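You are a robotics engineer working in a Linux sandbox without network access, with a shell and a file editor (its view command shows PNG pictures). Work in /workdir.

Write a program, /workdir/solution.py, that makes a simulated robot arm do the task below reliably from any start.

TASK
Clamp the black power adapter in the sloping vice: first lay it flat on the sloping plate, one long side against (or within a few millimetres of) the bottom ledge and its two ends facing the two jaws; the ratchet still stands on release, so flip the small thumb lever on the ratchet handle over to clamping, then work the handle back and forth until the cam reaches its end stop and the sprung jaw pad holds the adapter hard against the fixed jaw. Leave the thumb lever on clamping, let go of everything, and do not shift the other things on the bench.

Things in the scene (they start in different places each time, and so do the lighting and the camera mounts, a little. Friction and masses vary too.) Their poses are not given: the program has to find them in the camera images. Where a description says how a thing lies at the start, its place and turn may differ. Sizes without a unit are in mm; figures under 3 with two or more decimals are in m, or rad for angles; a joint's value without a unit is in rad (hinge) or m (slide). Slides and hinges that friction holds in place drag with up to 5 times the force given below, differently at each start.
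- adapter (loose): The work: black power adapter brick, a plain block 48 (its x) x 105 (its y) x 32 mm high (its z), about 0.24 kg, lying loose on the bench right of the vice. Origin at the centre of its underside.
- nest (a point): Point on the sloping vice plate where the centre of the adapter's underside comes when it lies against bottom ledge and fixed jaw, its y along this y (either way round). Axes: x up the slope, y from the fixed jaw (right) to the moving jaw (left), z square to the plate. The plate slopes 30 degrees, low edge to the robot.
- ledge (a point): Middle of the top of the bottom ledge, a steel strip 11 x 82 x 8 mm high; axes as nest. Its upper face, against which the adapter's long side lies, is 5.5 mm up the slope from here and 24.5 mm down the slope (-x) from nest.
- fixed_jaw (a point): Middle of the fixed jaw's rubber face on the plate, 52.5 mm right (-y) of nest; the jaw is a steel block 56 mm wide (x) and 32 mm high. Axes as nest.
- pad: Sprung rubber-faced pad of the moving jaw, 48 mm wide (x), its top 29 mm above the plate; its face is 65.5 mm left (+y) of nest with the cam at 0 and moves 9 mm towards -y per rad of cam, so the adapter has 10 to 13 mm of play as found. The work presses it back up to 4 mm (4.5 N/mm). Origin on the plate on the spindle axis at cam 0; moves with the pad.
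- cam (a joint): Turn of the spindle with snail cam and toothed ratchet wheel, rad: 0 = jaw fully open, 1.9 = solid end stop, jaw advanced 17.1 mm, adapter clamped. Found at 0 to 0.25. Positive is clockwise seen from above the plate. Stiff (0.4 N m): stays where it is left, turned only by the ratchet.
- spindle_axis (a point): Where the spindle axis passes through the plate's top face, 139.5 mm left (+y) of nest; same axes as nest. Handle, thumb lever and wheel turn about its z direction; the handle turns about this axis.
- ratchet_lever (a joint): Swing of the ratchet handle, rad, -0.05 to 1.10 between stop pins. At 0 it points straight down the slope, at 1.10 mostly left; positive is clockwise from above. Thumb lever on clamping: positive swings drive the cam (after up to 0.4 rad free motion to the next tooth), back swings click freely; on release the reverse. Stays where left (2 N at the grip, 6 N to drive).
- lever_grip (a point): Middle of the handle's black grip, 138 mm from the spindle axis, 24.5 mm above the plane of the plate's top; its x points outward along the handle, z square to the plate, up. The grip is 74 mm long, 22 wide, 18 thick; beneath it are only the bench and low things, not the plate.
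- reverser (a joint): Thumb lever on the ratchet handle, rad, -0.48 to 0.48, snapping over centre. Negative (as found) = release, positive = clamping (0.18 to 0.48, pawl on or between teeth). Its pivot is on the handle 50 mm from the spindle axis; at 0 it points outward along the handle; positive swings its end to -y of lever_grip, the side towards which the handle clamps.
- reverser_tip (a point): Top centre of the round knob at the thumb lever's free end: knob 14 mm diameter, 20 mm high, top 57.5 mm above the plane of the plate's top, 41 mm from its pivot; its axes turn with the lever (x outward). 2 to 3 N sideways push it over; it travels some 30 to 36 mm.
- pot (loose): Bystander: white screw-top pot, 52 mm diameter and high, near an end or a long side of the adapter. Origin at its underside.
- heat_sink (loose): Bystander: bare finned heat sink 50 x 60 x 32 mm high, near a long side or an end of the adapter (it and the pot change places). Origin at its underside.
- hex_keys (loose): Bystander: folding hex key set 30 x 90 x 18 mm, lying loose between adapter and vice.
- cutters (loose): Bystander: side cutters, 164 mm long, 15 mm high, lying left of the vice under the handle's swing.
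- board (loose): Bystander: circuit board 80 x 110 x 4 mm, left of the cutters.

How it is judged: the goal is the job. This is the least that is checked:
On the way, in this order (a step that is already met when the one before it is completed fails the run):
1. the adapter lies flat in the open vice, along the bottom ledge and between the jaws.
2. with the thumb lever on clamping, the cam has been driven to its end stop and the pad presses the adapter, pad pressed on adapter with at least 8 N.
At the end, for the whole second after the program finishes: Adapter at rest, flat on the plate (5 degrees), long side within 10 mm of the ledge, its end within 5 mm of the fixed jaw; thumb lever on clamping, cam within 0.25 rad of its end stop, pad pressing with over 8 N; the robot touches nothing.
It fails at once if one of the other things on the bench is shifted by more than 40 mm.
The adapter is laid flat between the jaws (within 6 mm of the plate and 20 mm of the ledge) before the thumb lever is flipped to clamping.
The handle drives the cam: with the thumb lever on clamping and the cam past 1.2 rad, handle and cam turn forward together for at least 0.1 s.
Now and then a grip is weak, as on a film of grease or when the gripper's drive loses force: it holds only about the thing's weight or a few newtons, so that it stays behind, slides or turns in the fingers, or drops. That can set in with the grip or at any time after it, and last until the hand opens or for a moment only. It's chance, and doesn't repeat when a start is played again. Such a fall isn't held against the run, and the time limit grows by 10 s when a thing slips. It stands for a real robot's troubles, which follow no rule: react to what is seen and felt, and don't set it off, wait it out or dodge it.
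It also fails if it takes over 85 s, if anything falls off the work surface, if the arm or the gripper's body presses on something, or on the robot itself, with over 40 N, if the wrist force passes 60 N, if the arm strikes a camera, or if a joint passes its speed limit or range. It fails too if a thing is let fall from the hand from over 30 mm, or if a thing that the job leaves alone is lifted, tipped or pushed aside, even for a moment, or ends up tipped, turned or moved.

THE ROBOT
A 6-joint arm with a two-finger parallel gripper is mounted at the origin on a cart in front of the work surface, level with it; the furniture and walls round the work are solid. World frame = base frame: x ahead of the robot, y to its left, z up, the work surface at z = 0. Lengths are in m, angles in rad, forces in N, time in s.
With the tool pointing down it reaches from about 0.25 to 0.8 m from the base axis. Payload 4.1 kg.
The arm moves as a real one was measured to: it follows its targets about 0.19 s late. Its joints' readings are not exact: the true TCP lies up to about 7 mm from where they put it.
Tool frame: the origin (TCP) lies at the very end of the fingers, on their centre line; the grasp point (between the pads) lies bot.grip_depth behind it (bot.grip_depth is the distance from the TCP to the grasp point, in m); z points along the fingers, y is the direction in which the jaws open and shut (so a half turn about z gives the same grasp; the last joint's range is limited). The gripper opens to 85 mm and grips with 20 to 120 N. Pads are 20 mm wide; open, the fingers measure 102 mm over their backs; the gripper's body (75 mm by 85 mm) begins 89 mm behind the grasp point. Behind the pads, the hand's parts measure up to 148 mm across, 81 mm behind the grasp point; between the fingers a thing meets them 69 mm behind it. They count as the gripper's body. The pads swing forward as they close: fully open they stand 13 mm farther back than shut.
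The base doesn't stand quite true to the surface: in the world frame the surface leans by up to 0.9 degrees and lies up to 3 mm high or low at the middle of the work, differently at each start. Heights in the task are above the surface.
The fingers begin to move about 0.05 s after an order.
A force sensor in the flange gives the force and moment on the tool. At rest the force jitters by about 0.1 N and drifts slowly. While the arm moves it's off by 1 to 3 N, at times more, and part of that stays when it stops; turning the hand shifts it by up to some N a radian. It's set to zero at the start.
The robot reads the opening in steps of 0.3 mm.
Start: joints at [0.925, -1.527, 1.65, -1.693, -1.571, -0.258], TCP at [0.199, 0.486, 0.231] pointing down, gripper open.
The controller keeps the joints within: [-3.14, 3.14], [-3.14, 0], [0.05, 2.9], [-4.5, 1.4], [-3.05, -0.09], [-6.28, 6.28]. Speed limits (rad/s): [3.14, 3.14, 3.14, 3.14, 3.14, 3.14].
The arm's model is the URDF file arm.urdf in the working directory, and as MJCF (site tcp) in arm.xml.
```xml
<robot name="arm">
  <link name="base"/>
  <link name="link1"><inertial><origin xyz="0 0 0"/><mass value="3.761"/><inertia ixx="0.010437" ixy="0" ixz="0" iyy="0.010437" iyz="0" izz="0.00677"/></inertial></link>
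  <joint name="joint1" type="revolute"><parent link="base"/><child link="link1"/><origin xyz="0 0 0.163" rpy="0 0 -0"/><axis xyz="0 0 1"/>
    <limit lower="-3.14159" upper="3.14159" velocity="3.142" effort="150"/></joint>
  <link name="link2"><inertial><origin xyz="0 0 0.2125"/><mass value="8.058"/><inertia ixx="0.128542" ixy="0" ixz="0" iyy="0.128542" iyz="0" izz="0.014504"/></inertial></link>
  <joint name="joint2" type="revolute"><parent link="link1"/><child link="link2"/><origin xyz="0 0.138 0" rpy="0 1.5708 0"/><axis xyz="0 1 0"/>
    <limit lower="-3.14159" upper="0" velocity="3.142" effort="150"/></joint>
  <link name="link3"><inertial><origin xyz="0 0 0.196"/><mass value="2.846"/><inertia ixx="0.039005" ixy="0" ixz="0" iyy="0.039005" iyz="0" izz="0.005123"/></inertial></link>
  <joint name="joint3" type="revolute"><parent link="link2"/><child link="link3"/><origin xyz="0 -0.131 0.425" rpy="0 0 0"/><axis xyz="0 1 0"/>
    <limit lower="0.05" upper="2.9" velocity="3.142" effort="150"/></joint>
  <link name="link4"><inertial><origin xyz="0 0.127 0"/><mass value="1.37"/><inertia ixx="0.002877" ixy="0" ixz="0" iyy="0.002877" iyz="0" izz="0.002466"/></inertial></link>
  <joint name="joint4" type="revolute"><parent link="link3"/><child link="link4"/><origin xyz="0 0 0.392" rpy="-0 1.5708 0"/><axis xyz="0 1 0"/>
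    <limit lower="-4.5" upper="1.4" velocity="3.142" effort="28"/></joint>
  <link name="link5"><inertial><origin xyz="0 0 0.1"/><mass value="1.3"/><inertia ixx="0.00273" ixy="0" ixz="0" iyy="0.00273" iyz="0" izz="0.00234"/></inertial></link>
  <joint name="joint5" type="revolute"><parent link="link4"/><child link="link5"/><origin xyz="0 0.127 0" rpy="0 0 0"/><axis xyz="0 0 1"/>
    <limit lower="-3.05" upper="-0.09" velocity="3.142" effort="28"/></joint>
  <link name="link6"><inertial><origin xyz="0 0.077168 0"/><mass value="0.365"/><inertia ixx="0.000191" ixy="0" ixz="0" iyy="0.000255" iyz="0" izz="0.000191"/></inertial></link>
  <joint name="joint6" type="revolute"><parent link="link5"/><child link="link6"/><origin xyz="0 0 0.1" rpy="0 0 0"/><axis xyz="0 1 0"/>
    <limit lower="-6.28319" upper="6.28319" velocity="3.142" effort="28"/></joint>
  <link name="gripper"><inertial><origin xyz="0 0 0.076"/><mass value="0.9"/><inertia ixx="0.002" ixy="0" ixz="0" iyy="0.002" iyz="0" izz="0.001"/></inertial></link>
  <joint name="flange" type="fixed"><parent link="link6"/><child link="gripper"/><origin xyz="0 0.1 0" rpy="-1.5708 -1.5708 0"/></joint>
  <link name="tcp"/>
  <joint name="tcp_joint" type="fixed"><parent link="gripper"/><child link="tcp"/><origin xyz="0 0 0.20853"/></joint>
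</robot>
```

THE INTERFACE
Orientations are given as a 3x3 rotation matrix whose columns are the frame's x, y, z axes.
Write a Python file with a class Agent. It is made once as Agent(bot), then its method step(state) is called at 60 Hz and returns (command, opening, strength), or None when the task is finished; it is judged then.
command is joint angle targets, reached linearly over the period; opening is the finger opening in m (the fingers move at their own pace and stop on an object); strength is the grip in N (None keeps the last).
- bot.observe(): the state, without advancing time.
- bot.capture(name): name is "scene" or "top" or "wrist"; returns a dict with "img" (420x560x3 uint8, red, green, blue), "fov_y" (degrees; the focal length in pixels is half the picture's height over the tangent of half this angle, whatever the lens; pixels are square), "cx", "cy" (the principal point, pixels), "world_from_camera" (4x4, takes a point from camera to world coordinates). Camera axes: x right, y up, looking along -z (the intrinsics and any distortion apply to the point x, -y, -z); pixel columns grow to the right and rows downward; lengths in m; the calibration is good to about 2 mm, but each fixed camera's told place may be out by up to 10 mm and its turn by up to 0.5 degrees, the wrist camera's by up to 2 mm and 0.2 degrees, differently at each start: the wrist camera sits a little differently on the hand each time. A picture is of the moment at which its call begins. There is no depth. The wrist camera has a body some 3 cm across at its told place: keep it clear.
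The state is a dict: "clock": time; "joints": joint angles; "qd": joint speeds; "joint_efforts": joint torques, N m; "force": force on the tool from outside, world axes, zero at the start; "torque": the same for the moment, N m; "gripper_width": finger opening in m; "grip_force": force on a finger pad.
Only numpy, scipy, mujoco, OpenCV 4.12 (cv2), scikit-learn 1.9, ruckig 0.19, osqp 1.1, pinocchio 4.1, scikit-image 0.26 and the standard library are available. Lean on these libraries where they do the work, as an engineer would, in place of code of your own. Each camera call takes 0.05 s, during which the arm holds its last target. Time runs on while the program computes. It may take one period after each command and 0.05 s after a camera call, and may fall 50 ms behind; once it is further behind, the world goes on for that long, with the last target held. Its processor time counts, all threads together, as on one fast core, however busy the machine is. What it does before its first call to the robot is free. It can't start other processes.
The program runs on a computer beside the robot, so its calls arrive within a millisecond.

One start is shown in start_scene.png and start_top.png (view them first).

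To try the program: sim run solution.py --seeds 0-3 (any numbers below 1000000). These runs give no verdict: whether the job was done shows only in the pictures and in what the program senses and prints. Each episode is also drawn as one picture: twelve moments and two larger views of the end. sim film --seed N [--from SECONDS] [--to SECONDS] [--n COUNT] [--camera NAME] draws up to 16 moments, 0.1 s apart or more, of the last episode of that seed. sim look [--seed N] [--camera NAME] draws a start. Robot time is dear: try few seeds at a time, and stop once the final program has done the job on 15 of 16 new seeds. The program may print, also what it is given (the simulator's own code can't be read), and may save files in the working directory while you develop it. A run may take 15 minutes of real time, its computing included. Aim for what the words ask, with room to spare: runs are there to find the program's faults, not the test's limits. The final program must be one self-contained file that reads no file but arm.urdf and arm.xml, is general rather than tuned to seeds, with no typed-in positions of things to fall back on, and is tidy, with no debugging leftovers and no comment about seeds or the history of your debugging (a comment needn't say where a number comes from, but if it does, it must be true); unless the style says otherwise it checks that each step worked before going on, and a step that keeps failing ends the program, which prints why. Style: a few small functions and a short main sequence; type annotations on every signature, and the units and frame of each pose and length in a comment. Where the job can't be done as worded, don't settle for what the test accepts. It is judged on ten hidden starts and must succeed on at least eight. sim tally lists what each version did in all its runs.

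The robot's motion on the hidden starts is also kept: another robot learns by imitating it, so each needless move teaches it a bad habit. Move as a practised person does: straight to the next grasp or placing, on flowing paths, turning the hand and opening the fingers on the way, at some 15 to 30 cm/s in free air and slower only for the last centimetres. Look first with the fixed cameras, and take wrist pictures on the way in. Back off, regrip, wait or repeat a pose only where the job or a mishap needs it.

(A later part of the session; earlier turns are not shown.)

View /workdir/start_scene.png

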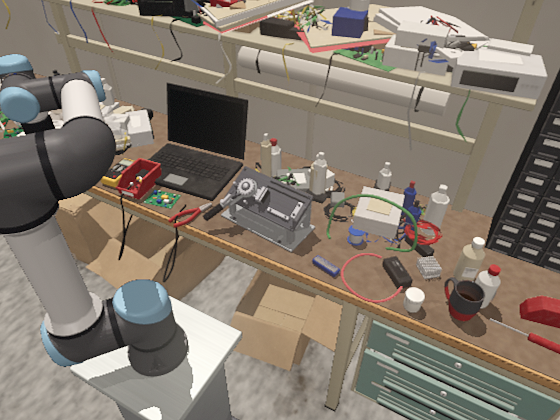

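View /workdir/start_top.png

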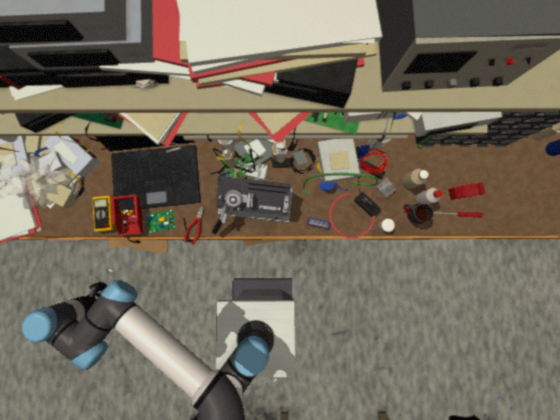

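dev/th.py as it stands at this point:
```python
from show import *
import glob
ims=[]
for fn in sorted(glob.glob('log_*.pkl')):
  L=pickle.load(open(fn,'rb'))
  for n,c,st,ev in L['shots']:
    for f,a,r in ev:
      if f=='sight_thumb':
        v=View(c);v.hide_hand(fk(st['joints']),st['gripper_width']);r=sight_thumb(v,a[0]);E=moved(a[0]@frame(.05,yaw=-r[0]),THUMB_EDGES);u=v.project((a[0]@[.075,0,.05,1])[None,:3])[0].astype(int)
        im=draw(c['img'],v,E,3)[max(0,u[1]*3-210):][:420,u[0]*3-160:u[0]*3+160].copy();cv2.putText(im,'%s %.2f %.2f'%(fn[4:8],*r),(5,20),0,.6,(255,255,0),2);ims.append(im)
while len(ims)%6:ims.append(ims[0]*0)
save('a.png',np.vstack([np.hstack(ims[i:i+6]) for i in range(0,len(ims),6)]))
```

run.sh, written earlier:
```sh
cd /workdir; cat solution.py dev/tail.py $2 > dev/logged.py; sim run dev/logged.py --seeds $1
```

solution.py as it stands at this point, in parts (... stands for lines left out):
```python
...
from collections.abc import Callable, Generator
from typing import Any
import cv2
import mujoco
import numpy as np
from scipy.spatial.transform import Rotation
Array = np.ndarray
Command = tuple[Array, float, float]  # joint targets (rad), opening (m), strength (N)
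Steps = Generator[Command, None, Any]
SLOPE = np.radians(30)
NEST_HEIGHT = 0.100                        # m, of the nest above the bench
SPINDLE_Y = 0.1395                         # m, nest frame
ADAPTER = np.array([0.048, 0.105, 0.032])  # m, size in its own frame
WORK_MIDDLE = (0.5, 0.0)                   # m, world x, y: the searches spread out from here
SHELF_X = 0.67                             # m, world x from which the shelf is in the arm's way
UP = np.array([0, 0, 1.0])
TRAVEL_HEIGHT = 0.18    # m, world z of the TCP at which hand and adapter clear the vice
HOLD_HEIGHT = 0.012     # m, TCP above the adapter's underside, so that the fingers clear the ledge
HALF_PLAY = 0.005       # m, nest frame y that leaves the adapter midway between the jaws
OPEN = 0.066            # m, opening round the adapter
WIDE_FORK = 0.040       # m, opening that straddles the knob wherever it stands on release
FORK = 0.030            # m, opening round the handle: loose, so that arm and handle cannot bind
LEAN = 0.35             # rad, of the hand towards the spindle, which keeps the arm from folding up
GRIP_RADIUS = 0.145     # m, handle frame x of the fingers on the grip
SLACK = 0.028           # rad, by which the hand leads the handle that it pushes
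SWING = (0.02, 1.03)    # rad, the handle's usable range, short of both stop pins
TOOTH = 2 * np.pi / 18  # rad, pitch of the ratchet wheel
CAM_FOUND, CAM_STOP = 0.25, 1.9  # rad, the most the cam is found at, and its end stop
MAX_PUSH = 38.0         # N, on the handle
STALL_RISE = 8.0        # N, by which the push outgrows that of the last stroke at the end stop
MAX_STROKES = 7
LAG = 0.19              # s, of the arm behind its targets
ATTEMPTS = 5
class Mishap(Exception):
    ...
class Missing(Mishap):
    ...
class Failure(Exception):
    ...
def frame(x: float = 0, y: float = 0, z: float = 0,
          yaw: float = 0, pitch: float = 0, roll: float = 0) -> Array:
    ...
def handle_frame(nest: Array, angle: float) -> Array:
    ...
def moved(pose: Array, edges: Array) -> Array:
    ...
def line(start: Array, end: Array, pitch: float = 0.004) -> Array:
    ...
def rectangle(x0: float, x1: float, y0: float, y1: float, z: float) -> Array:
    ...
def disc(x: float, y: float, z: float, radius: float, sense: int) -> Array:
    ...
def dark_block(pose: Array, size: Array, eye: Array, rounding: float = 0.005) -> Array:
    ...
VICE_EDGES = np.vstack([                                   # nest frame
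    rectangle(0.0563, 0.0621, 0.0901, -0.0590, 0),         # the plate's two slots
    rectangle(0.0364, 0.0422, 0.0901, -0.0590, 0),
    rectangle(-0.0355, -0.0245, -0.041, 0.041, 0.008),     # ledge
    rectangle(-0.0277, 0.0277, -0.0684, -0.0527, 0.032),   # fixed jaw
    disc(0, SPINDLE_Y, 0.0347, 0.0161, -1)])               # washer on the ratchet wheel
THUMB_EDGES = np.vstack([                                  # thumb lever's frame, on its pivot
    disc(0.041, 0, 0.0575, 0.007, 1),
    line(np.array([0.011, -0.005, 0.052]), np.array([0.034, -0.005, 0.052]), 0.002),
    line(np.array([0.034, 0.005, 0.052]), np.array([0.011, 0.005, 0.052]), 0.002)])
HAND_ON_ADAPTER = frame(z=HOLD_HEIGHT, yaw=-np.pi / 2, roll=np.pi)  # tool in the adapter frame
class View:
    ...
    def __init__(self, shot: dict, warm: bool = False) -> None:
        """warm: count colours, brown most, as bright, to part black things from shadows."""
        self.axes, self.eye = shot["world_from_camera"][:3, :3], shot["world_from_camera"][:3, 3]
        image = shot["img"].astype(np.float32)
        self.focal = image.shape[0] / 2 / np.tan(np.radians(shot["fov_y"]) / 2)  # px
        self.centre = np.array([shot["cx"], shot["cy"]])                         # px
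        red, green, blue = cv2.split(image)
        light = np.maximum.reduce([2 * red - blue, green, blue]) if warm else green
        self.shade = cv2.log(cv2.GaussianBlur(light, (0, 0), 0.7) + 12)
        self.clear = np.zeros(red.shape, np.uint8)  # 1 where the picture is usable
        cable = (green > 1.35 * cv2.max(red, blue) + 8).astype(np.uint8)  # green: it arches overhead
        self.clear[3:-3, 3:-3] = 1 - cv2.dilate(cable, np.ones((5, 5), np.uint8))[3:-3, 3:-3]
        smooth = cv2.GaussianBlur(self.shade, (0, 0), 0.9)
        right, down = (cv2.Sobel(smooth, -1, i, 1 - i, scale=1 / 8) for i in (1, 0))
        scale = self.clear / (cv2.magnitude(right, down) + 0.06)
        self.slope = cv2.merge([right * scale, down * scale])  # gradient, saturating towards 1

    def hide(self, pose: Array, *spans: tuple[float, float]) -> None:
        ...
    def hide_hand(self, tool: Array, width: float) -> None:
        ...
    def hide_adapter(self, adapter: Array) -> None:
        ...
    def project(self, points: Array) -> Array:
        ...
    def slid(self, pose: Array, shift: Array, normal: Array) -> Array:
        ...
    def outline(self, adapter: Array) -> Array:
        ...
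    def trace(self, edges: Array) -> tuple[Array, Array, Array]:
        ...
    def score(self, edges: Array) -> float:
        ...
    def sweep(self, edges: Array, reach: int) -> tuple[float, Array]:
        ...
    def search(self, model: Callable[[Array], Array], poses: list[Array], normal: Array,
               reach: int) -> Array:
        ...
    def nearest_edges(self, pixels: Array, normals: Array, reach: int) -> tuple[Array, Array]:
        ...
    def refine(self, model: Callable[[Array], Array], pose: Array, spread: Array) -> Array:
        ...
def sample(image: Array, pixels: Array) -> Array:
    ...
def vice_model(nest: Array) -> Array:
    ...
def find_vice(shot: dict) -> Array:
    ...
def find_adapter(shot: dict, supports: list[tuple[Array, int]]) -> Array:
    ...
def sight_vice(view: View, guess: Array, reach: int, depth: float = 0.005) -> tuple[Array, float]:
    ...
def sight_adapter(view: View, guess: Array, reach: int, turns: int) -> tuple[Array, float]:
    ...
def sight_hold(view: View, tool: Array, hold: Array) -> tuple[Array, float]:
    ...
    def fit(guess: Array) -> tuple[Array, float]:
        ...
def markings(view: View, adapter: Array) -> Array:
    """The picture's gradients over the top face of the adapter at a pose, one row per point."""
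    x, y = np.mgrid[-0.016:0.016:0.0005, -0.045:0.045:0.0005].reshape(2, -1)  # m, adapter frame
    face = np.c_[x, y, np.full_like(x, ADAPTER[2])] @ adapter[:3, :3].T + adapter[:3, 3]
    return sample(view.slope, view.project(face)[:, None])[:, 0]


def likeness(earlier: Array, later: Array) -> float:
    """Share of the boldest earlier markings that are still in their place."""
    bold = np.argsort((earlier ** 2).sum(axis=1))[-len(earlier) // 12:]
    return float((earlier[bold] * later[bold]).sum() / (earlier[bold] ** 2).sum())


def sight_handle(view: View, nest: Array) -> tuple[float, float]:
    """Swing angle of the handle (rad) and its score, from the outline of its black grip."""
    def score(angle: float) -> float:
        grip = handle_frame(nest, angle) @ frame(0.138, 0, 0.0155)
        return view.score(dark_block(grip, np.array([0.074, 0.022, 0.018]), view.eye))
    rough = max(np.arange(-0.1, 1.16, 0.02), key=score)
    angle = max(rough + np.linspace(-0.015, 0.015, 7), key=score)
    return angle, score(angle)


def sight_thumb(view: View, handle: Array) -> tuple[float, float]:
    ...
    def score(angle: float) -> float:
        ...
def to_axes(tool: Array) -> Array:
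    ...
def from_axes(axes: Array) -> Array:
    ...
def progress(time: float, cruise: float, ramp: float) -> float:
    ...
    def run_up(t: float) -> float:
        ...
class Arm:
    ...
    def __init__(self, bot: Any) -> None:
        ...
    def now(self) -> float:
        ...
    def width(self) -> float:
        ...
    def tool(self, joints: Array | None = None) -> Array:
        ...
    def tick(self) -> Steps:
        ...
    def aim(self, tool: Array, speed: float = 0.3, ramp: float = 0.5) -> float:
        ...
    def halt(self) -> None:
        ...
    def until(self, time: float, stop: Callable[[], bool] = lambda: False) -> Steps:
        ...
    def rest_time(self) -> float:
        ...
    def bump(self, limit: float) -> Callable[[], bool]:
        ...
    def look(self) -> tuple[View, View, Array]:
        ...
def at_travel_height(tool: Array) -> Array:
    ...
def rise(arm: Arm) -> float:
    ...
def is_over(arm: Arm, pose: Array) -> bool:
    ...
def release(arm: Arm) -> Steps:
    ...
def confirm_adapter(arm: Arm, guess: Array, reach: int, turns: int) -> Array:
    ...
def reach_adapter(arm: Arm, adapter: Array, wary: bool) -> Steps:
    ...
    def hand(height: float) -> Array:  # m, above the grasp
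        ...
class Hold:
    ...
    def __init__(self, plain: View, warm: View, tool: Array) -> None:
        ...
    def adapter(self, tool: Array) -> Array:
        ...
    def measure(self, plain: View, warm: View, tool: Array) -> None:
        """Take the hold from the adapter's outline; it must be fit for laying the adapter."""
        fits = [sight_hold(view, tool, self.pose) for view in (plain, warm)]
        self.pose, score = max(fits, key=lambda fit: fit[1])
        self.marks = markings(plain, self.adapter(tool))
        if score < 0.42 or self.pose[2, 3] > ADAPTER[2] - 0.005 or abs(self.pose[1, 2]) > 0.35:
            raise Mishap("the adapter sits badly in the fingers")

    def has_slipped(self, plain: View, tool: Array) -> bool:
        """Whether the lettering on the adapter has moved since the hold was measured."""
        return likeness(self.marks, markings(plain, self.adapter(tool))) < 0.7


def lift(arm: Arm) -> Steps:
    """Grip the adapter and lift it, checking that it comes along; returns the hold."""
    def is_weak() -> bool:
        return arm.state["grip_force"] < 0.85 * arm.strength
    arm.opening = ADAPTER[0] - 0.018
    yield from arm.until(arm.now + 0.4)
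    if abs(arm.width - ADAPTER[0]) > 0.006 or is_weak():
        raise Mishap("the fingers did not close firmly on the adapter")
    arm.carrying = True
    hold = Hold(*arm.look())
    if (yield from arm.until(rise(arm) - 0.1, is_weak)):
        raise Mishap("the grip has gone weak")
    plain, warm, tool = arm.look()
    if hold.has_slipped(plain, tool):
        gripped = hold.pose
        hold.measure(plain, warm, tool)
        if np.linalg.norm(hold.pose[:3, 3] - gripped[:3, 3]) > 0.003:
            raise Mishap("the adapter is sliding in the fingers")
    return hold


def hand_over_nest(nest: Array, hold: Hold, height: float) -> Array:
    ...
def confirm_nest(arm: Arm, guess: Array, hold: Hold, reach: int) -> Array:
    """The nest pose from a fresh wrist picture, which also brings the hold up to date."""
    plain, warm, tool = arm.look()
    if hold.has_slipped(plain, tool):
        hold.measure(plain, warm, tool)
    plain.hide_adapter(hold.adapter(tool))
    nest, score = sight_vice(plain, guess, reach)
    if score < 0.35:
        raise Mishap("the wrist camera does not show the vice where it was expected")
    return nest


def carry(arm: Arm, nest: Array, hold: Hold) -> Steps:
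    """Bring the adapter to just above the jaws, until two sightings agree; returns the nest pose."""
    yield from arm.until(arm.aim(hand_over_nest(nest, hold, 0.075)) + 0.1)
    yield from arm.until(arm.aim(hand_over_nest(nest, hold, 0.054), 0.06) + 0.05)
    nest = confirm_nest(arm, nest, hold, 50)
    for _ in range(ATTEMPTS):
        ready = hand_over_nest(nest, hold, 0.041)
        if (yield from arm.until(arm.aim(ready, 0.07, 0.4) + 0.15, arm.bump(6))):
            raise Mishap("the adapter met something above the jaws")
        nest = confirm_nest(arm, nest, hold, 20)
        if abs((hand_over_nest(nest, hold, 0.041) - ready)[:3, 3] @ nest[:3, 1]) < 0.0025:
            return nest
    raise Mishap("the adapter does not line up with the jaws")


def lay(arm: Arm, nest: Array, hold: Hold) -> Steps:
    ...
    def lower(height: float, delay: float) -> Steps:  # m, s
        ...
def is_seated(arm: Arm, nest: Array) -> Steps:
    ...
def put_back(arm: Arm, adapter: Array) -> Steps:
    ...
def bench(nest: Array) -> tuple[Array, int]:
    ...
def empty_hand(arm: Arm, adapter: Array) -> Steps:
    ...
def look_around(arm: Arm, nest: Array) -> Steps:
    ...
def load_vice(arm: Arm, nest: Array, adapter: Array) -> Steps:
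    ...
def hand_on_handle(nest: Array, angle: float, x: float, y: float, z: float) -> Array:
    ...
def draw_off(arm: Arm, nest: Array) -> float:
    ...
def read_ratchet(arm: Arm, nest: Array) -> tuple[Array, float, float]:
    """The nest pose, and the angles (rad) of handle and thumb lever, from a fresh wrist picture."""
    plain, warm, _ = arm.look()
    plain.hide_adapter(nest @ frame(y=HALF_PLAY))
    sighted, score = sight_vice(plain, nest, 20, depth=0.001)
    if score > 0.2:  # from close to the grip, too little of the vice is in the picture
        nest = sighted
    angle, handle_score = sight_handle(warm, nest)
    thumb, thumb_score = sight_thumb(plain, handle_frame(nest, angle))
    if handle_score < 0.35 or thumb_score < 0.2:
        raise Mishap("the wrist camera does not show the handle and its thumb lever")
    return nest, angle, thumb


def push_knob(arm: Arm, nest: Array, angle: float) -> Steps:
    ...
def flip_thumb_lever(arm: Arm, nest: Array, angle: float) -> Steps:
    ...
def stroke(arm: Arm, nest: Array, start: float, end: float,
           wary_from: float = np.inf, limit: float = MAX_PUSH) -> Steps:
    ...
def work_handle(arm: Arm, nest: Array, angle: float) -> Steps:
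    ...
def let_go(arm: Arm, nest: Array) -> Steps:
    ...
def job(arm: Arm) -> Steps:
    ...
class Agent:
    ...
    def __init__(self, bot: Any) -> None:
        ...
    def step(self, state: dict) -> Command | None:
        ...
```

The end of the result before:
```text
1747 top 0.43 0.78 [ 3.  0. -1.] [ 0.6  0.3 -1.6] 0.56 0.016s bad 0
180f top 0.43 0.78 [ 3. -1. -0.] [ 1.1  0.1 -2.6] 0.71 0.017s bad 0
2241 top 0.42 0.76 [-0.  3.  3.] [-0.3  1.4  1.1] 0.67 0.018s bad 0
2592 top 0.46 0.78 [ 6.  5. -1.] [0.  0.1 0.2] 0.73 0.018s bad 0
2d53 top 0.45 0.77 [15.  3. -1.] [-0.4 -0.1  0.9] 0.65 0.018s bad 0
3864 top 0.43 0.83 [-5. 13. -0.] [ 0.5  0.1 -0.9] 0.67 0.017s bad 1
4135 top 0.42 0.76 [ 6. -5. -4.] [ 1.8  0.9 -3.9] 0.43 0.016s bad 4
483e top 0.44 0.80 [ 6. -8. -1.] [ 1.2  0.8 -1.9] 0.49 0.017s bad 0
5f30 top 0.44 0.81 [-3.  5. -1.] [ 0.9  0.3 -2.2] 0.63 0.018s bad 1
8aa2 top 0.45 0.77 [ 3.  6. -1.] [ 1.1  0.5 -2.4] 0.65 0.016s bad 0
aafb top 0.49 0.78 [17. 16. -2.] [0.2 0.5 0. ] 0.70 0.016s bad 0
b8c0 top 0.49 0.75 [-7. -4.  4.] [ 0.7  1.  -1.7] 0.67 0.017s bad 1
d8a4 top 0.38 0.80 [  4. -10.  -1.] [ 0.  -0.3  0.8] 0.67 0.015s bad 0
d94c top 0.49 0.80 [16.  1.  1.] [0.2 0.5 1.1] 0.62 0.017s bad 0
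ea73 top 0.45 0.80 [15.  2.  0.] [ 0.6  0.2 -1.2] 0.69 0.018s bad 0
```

```bash
cd /workdir; python - <<'E'
s=open('solution.py').read()
a="    nest = confirm_nest(arm, nest, hold, 50)\n"
assert a in s
s=s.replace(a,'''    try:
        nest = confirm_nest(arm, nest, hold, 50)
    except Mishap:  # the picture may have been blurred: take another at rest
        yield from arm.until(arm.rest_time())
        nest = confirm_nest(arm, nest, hold, 50)
''')
open('solution.py','w').write(s)
E
sim run solution.py --seeds 105,200-207 | sed 's/(forces.*limit)//' | grep -v -e printed | tee dev/o1.txt | grep -v drawn
```

```text
seed 105: ran (25.85 s, 0.13 s of it while the program computed)
  peaks : {'wrist_N': 19.2, 'joint_speed': 0.43}
    Done: the adapter is seated and the cam has stalled on its end stop
seed 200: ran (26.83 s, 0.13 s of it while the program computed)
  peaks : {'wrist_N': 25.51, 'joint_speed': 0.45}
    Done: the adapter is seated and the cam has stalled on its end stop
seed 201: ran (25.12 s, 0.13 s of it while the program computed)
  peaks : {'wrist_N': 18.9, 'joint_speed': 0.44}
    Done: the adapter is seated and the cam has stalled on its end stop
seed 202: ran (25.57 s, 0.14 s of it while the program computed)
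  peaks : {'wrist_N': 25.13, 'joint_speed': 0.45}
    Done: the adapter is seated and the cam has stalled on its end stop
seed 203: ran (27.05 s, 0.12 s of it while the program computed)
  peaks : {'wrist_N': 6.55, 'joint_speed': 0.47}
    Mishap: the wrist camera does not show the handle and its thumb lever
    Mishap: the wrist camera does not show the handle and its thumb lever
    Mishap: the wrist camera does not show the handle and its thumb lever
    Mishap: the wrist camera does not show the handle and its thumb lever
    Mishap: the wrist camera does not show the handle and its thumb lever
    Stopped: the thumb lever is not on clamping after 5 attempts
seed 204: ran (27.3 s, 0.12 s of it while the program computed)
  peaks : {'wrist_N': 11.21, 'joint_speed': 0.39}
    Mishap: the wrist camera does not show the handle and its thumb lever
    Mishap: the wrist camera does not show the handle and its thumb lever
    Mishap: the wrist camera does not show the handle and its thumb lever
    Mishap: the wrist camera does not show the handle and its thumb lever
    Mishap: the wrist camera does not show the handle and its thumb lever
    Stopped: the thumb lever is not on clamping after 5 attempts
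seed 205: ran (31.17 s, 0.12 s of it while the program computed)
  peaks : {'wrist_N': 10.88, 'joint_speed': 0.58}
    Mishap: the grip has gone weak
    Mishap: the adapter is sliding in the fingers
    Mishap: the wrist camera does not show the handle and its thumb lever
    Mishap: the wrist camera does not show the handle and its thumb lever
    Mishap: the wrist camera does not show the handle and its thumb lever
    Mishap: the wrist camera does not show the handle and its thumb lever
    Mishap: the wrist camera does not show the handle and its thumb lever
    Stopped: the thumb lever is not on clamping after 5 attempts
seed 206: ran (25.83 s, 0.13 s of it while the program computed)
  peaks : {'wrist_N': 22.62, 'joint_speed': 0.44}
    Done: the adapter is seated and the cam has stalled on its end stop
seed 207: ran (25.11 s, 0.12 s of it while the program computed)
  peaks : {'wrist_N': 19.29, 'joint_speed': 0.45}
    Done: the adapter is seated and the cam has stalled on its end stop
9 run
```

```bash
cd /workdir; for s in 203 204 205; do sim film --seed $s --from 12 --to 26 --n 8 --camera wrist; done
```

```text
picture: /workdir/pics/part_1_203.png
picture: /workdir/pics/part_2_204.png
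picture: /workdir/pics/part_3_205.png
```

View /workdir/pics/part_1_203.png

View /workdir/pics/part_2_204.png

View /workdir/pics/part_3_205.png

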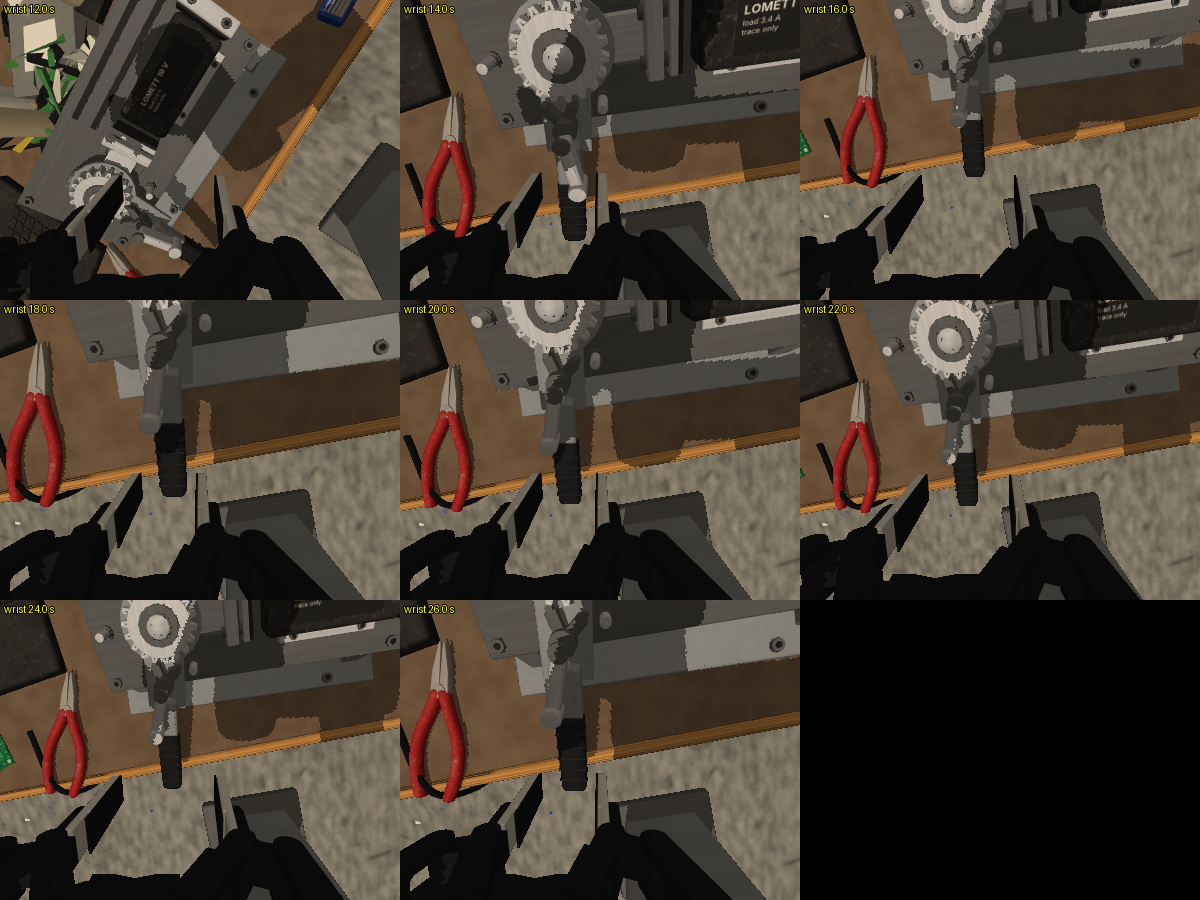

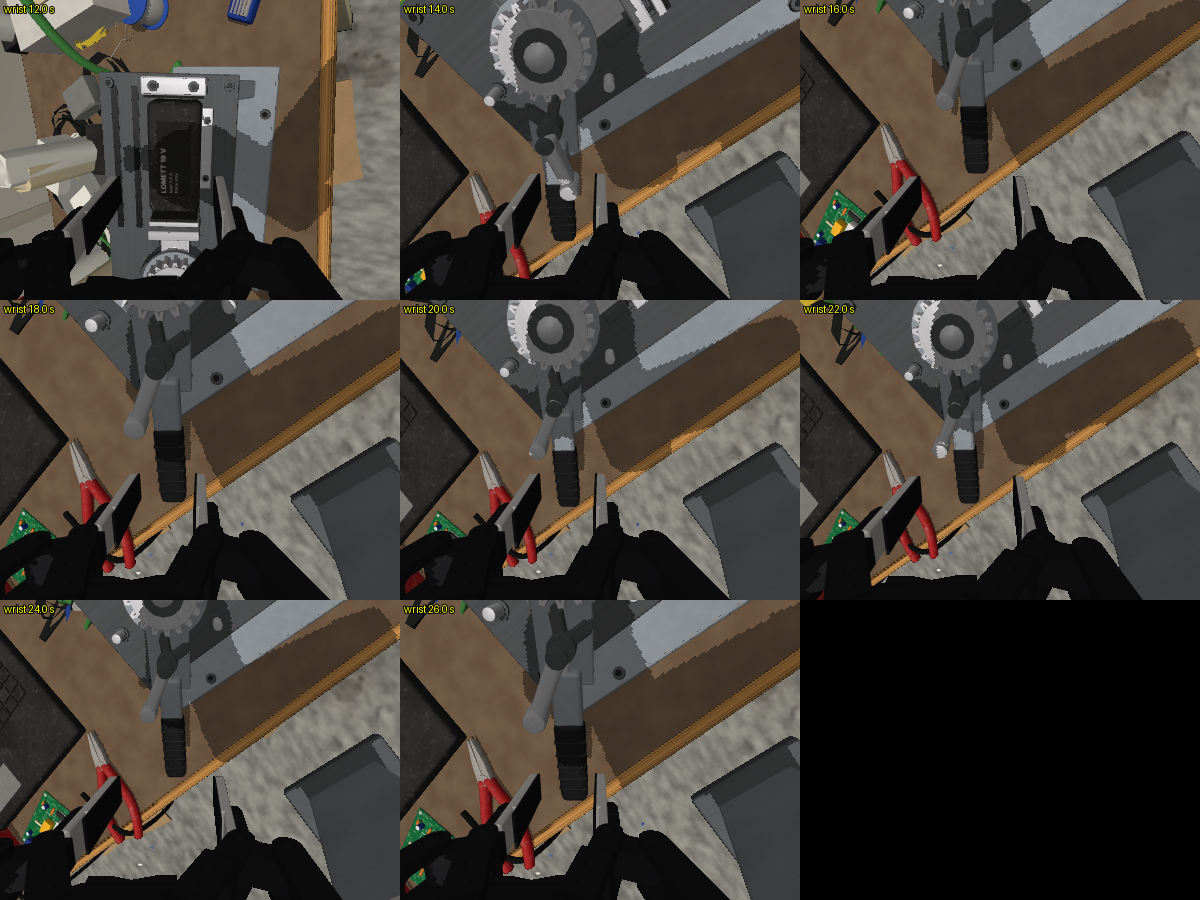

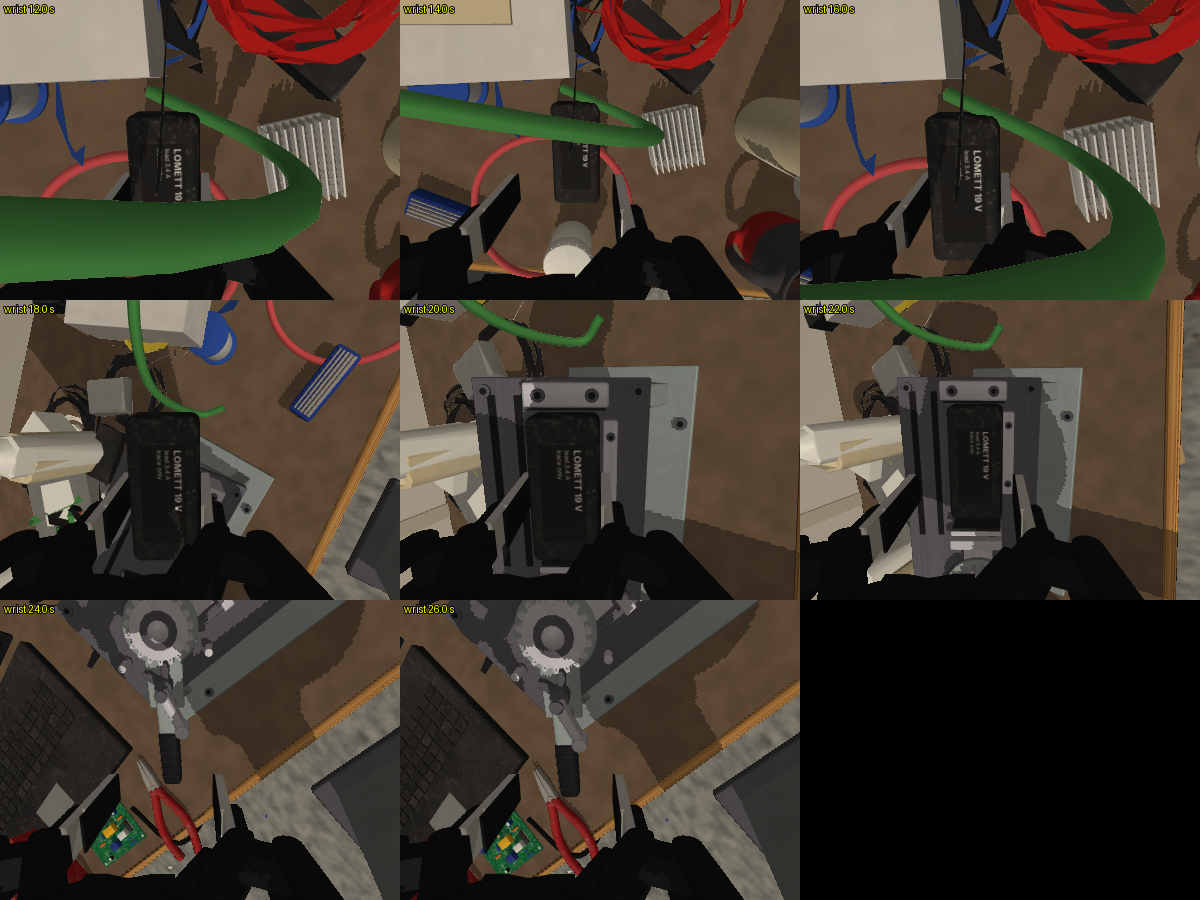

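```bash
cd /workdir; python - <<'E'
s=open('solution.py').read()
def rep(a,b):
    global s
    assert a in s,a
    s=s.replace(a,b)
def between(a,b,new):
    global s
    i=s.index(a);j=s.index(b,i);s=s[:i]+new+s[j:]
rep("if warm else green","if warm else blue")
rep('''"""warm: count colours, brown most, as bright, to part black things from shadows."""''','''"""The brown bench is dark in a plain view, for steel; in a warm one bright, for black."""''')
between("def likeness","def sight_handle","")
between("    def has_slipped","def lift",'''    def update(self, plain: View, warm: View, tool: Array) -> float:
        """Measure anew unless the lettering is seen unmoved; returns the slide (m) it confirms."""
        marks = markings(plain, self.adapter(tool))
        bold = (np.linalg.norm(self.marks, axis=1) > 0.6) & marks.any(axis=1)
        legible = bold.sum() > 300
        if legible and (self.marks * marks)[bold].sum() > 0.7 * (self.marks[bold] ** 2).sum():
            return 0.0
        before = self.pose
        self.measure(plain, warm, tool)
        return float(np.linalg.norm(self.pose[:3, 3] - before[:3, 3])) if legible else 0.0


''')
between("    plain, warm, tool = arm.look()\n    if hold.has_slipped(plain, tool):\n        gripped","    return hold",'''    if hold.update(*arm.look()) > 0.003:
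        raise Mishap("the adapter is sliding in the fingers")
''')
rep('''    if hold.has_slipped(plain, tool):
        hold.measure(plain, warm, tool)
''','''    hold.update(plain, warm, tool)
''')
rep("handle_score < 0.35 or thumb_score < 0.2","handle_score < 0.35 or thumb_score < 0.15")
open('solution.py','w').write(s)
E
echo 'ATTEMPTS=3' > dev/one.py; bash dev/run.sh 203-205 dev/one.py | grep -v -e stroke -e drawn -e printed| tee dev/out.txt; cd dev; python th.py
```

View /workdir/dev/a.png

```text
seed 203: ran (27.57 s, 0.13 s of it while the program computed)
  peaks (forces smoothed over 0.04 s; joint_speed as a share of its limit): {'wrist_N': 17.32, 'joint_speed': 0.47}
    0.00 handle 0.19 0.65
    3.52 adapter [ 488.1 -358.4   -5.8    0. ] 0.75
    4.08 adapter [ 488.  -357.7   -4.9    0. ] 0.78
    5.57 hold [-0.2  0.5 10.6  0.2] 0.61
    5.57 hold [-0.3  0.4 10.9  0.2] 0.76
    7.85 vice [538.4 -59.7  99.7   0. ] 0.64
    8.30 vice [537.9 -60.4 100.9   0. ] 0.66
    8.78 vice [538.  -60.3 100.8   0. ] 0.66
    11.10 adapter [537.7 -57.5 100.    0. ] 0.57
    11.10 vice [537.2 -61.  101.9   0. ] 0.67
    12.60 vice [536.7 -59.8 100.5   0. ] 0.51
    12.60 handle 0.16 0.68
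    12.60 thumb -0.2 0.60
    15.00 vice [536.7 -59.8 100.5   0. ] 0.00
    15.00 handle 0.155 0.63
    15.00 thumb 0.22 0.22
    Done: the adapter is seated and the cam has stalled on its end stop
    LOG 5022
seed 204: ran (26.12 s, 0.12 s of it while the program computed)
  peaks (forces smoothed over 0.04 s; joint_speed as a share of its limit): {'wrist_N': 24.66, 'joint_speed': 0.44}
    0.00 handle 0.635 0.77
    3.92 adapter [ 511.2 -459.2   -7.7    0. ] 0.82
    4.53 adapter [ 511.3 -459.6   -6.5    0. ] 0.84
    6.01 hold [-1.2  0.7 11.6 -0.1] 0.66
    6.01 hold [-1.2  0.6 11.9 -0.2] 0.78
    8.36 vice [ 533.1 -123.1  103.     0. ] 0.70
    8.81 vice [ 533.2 -123.   102.5    0. ] 0.70
    9.32 vice [ 533.1 -123.   102.5    0. ] 0.68
    11.62 adapter [ 533.6 -118.   101.1    0. ] 0.61
    11.62 vice [ 533.  -123.1  102.7    0. ] 0.68
    12.88 vice [ 531.7 -121.2  101.9    0. ] 0.31
    12.88 handle 0.625 0.71
    12.88 thumb -0.32 0.46
    15.28 vice [ 531.7 -121.2  101.9    0. ] 0.00
    15.28 handle 0.62 0.77
    15.28 thumb 0.48 0.21
    Done: the adapter is seated and the cam has stalled on its end stop
    LOG dc29
seed 205: ran (26.18 s, 0.13 s of it while the program computed)
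  peaks (forces smoothed over 0.04 s; joint_speed as a share of its limit): {'wrist_N': 20.37, 'joint_speed': 0.58}
    0.00 handle 0.69 0.77
    3.83 adapter [ 573.7 -411.7   -7.     0. ] 0.79
    4.40 adapter [ 573.9 -411.    -6.2    0. ] 0.81
    5.88 hold [-1.6  0.5 10.6  0. ] 0.61
    5.88 hold [-1.6  0.4 11.2  0. ] 0.76
    8.37 vice [570.7 -83.4 100.3   0. ] 0.68
    8.82 vice [570.4 -83.8 100.8   0. ] 0.71
    9.32 vice [569.7 -83.8 102.5   0. ] 0.73
    11.68 adapter [570.  -81.1 101.3   0. ] 0.58
    11.68 vice [569.4 -84.  103.1   0. ] 0.74
    12.90 vice [569.3 -81.5 102.2   0. ] 0.27
    12.90 handle 0.685 0.69
    12.90 thumb -0.44 0.17
    15.30 vice [569.3 -81.5 102.2   0. ] 0.00
    15.30 handle 0.68 0.67
    15.30 thumb 0.36 0.25
    Done: the adapter is seated and the cam has stalled on its end stop
    LOG 0842
3 run
```

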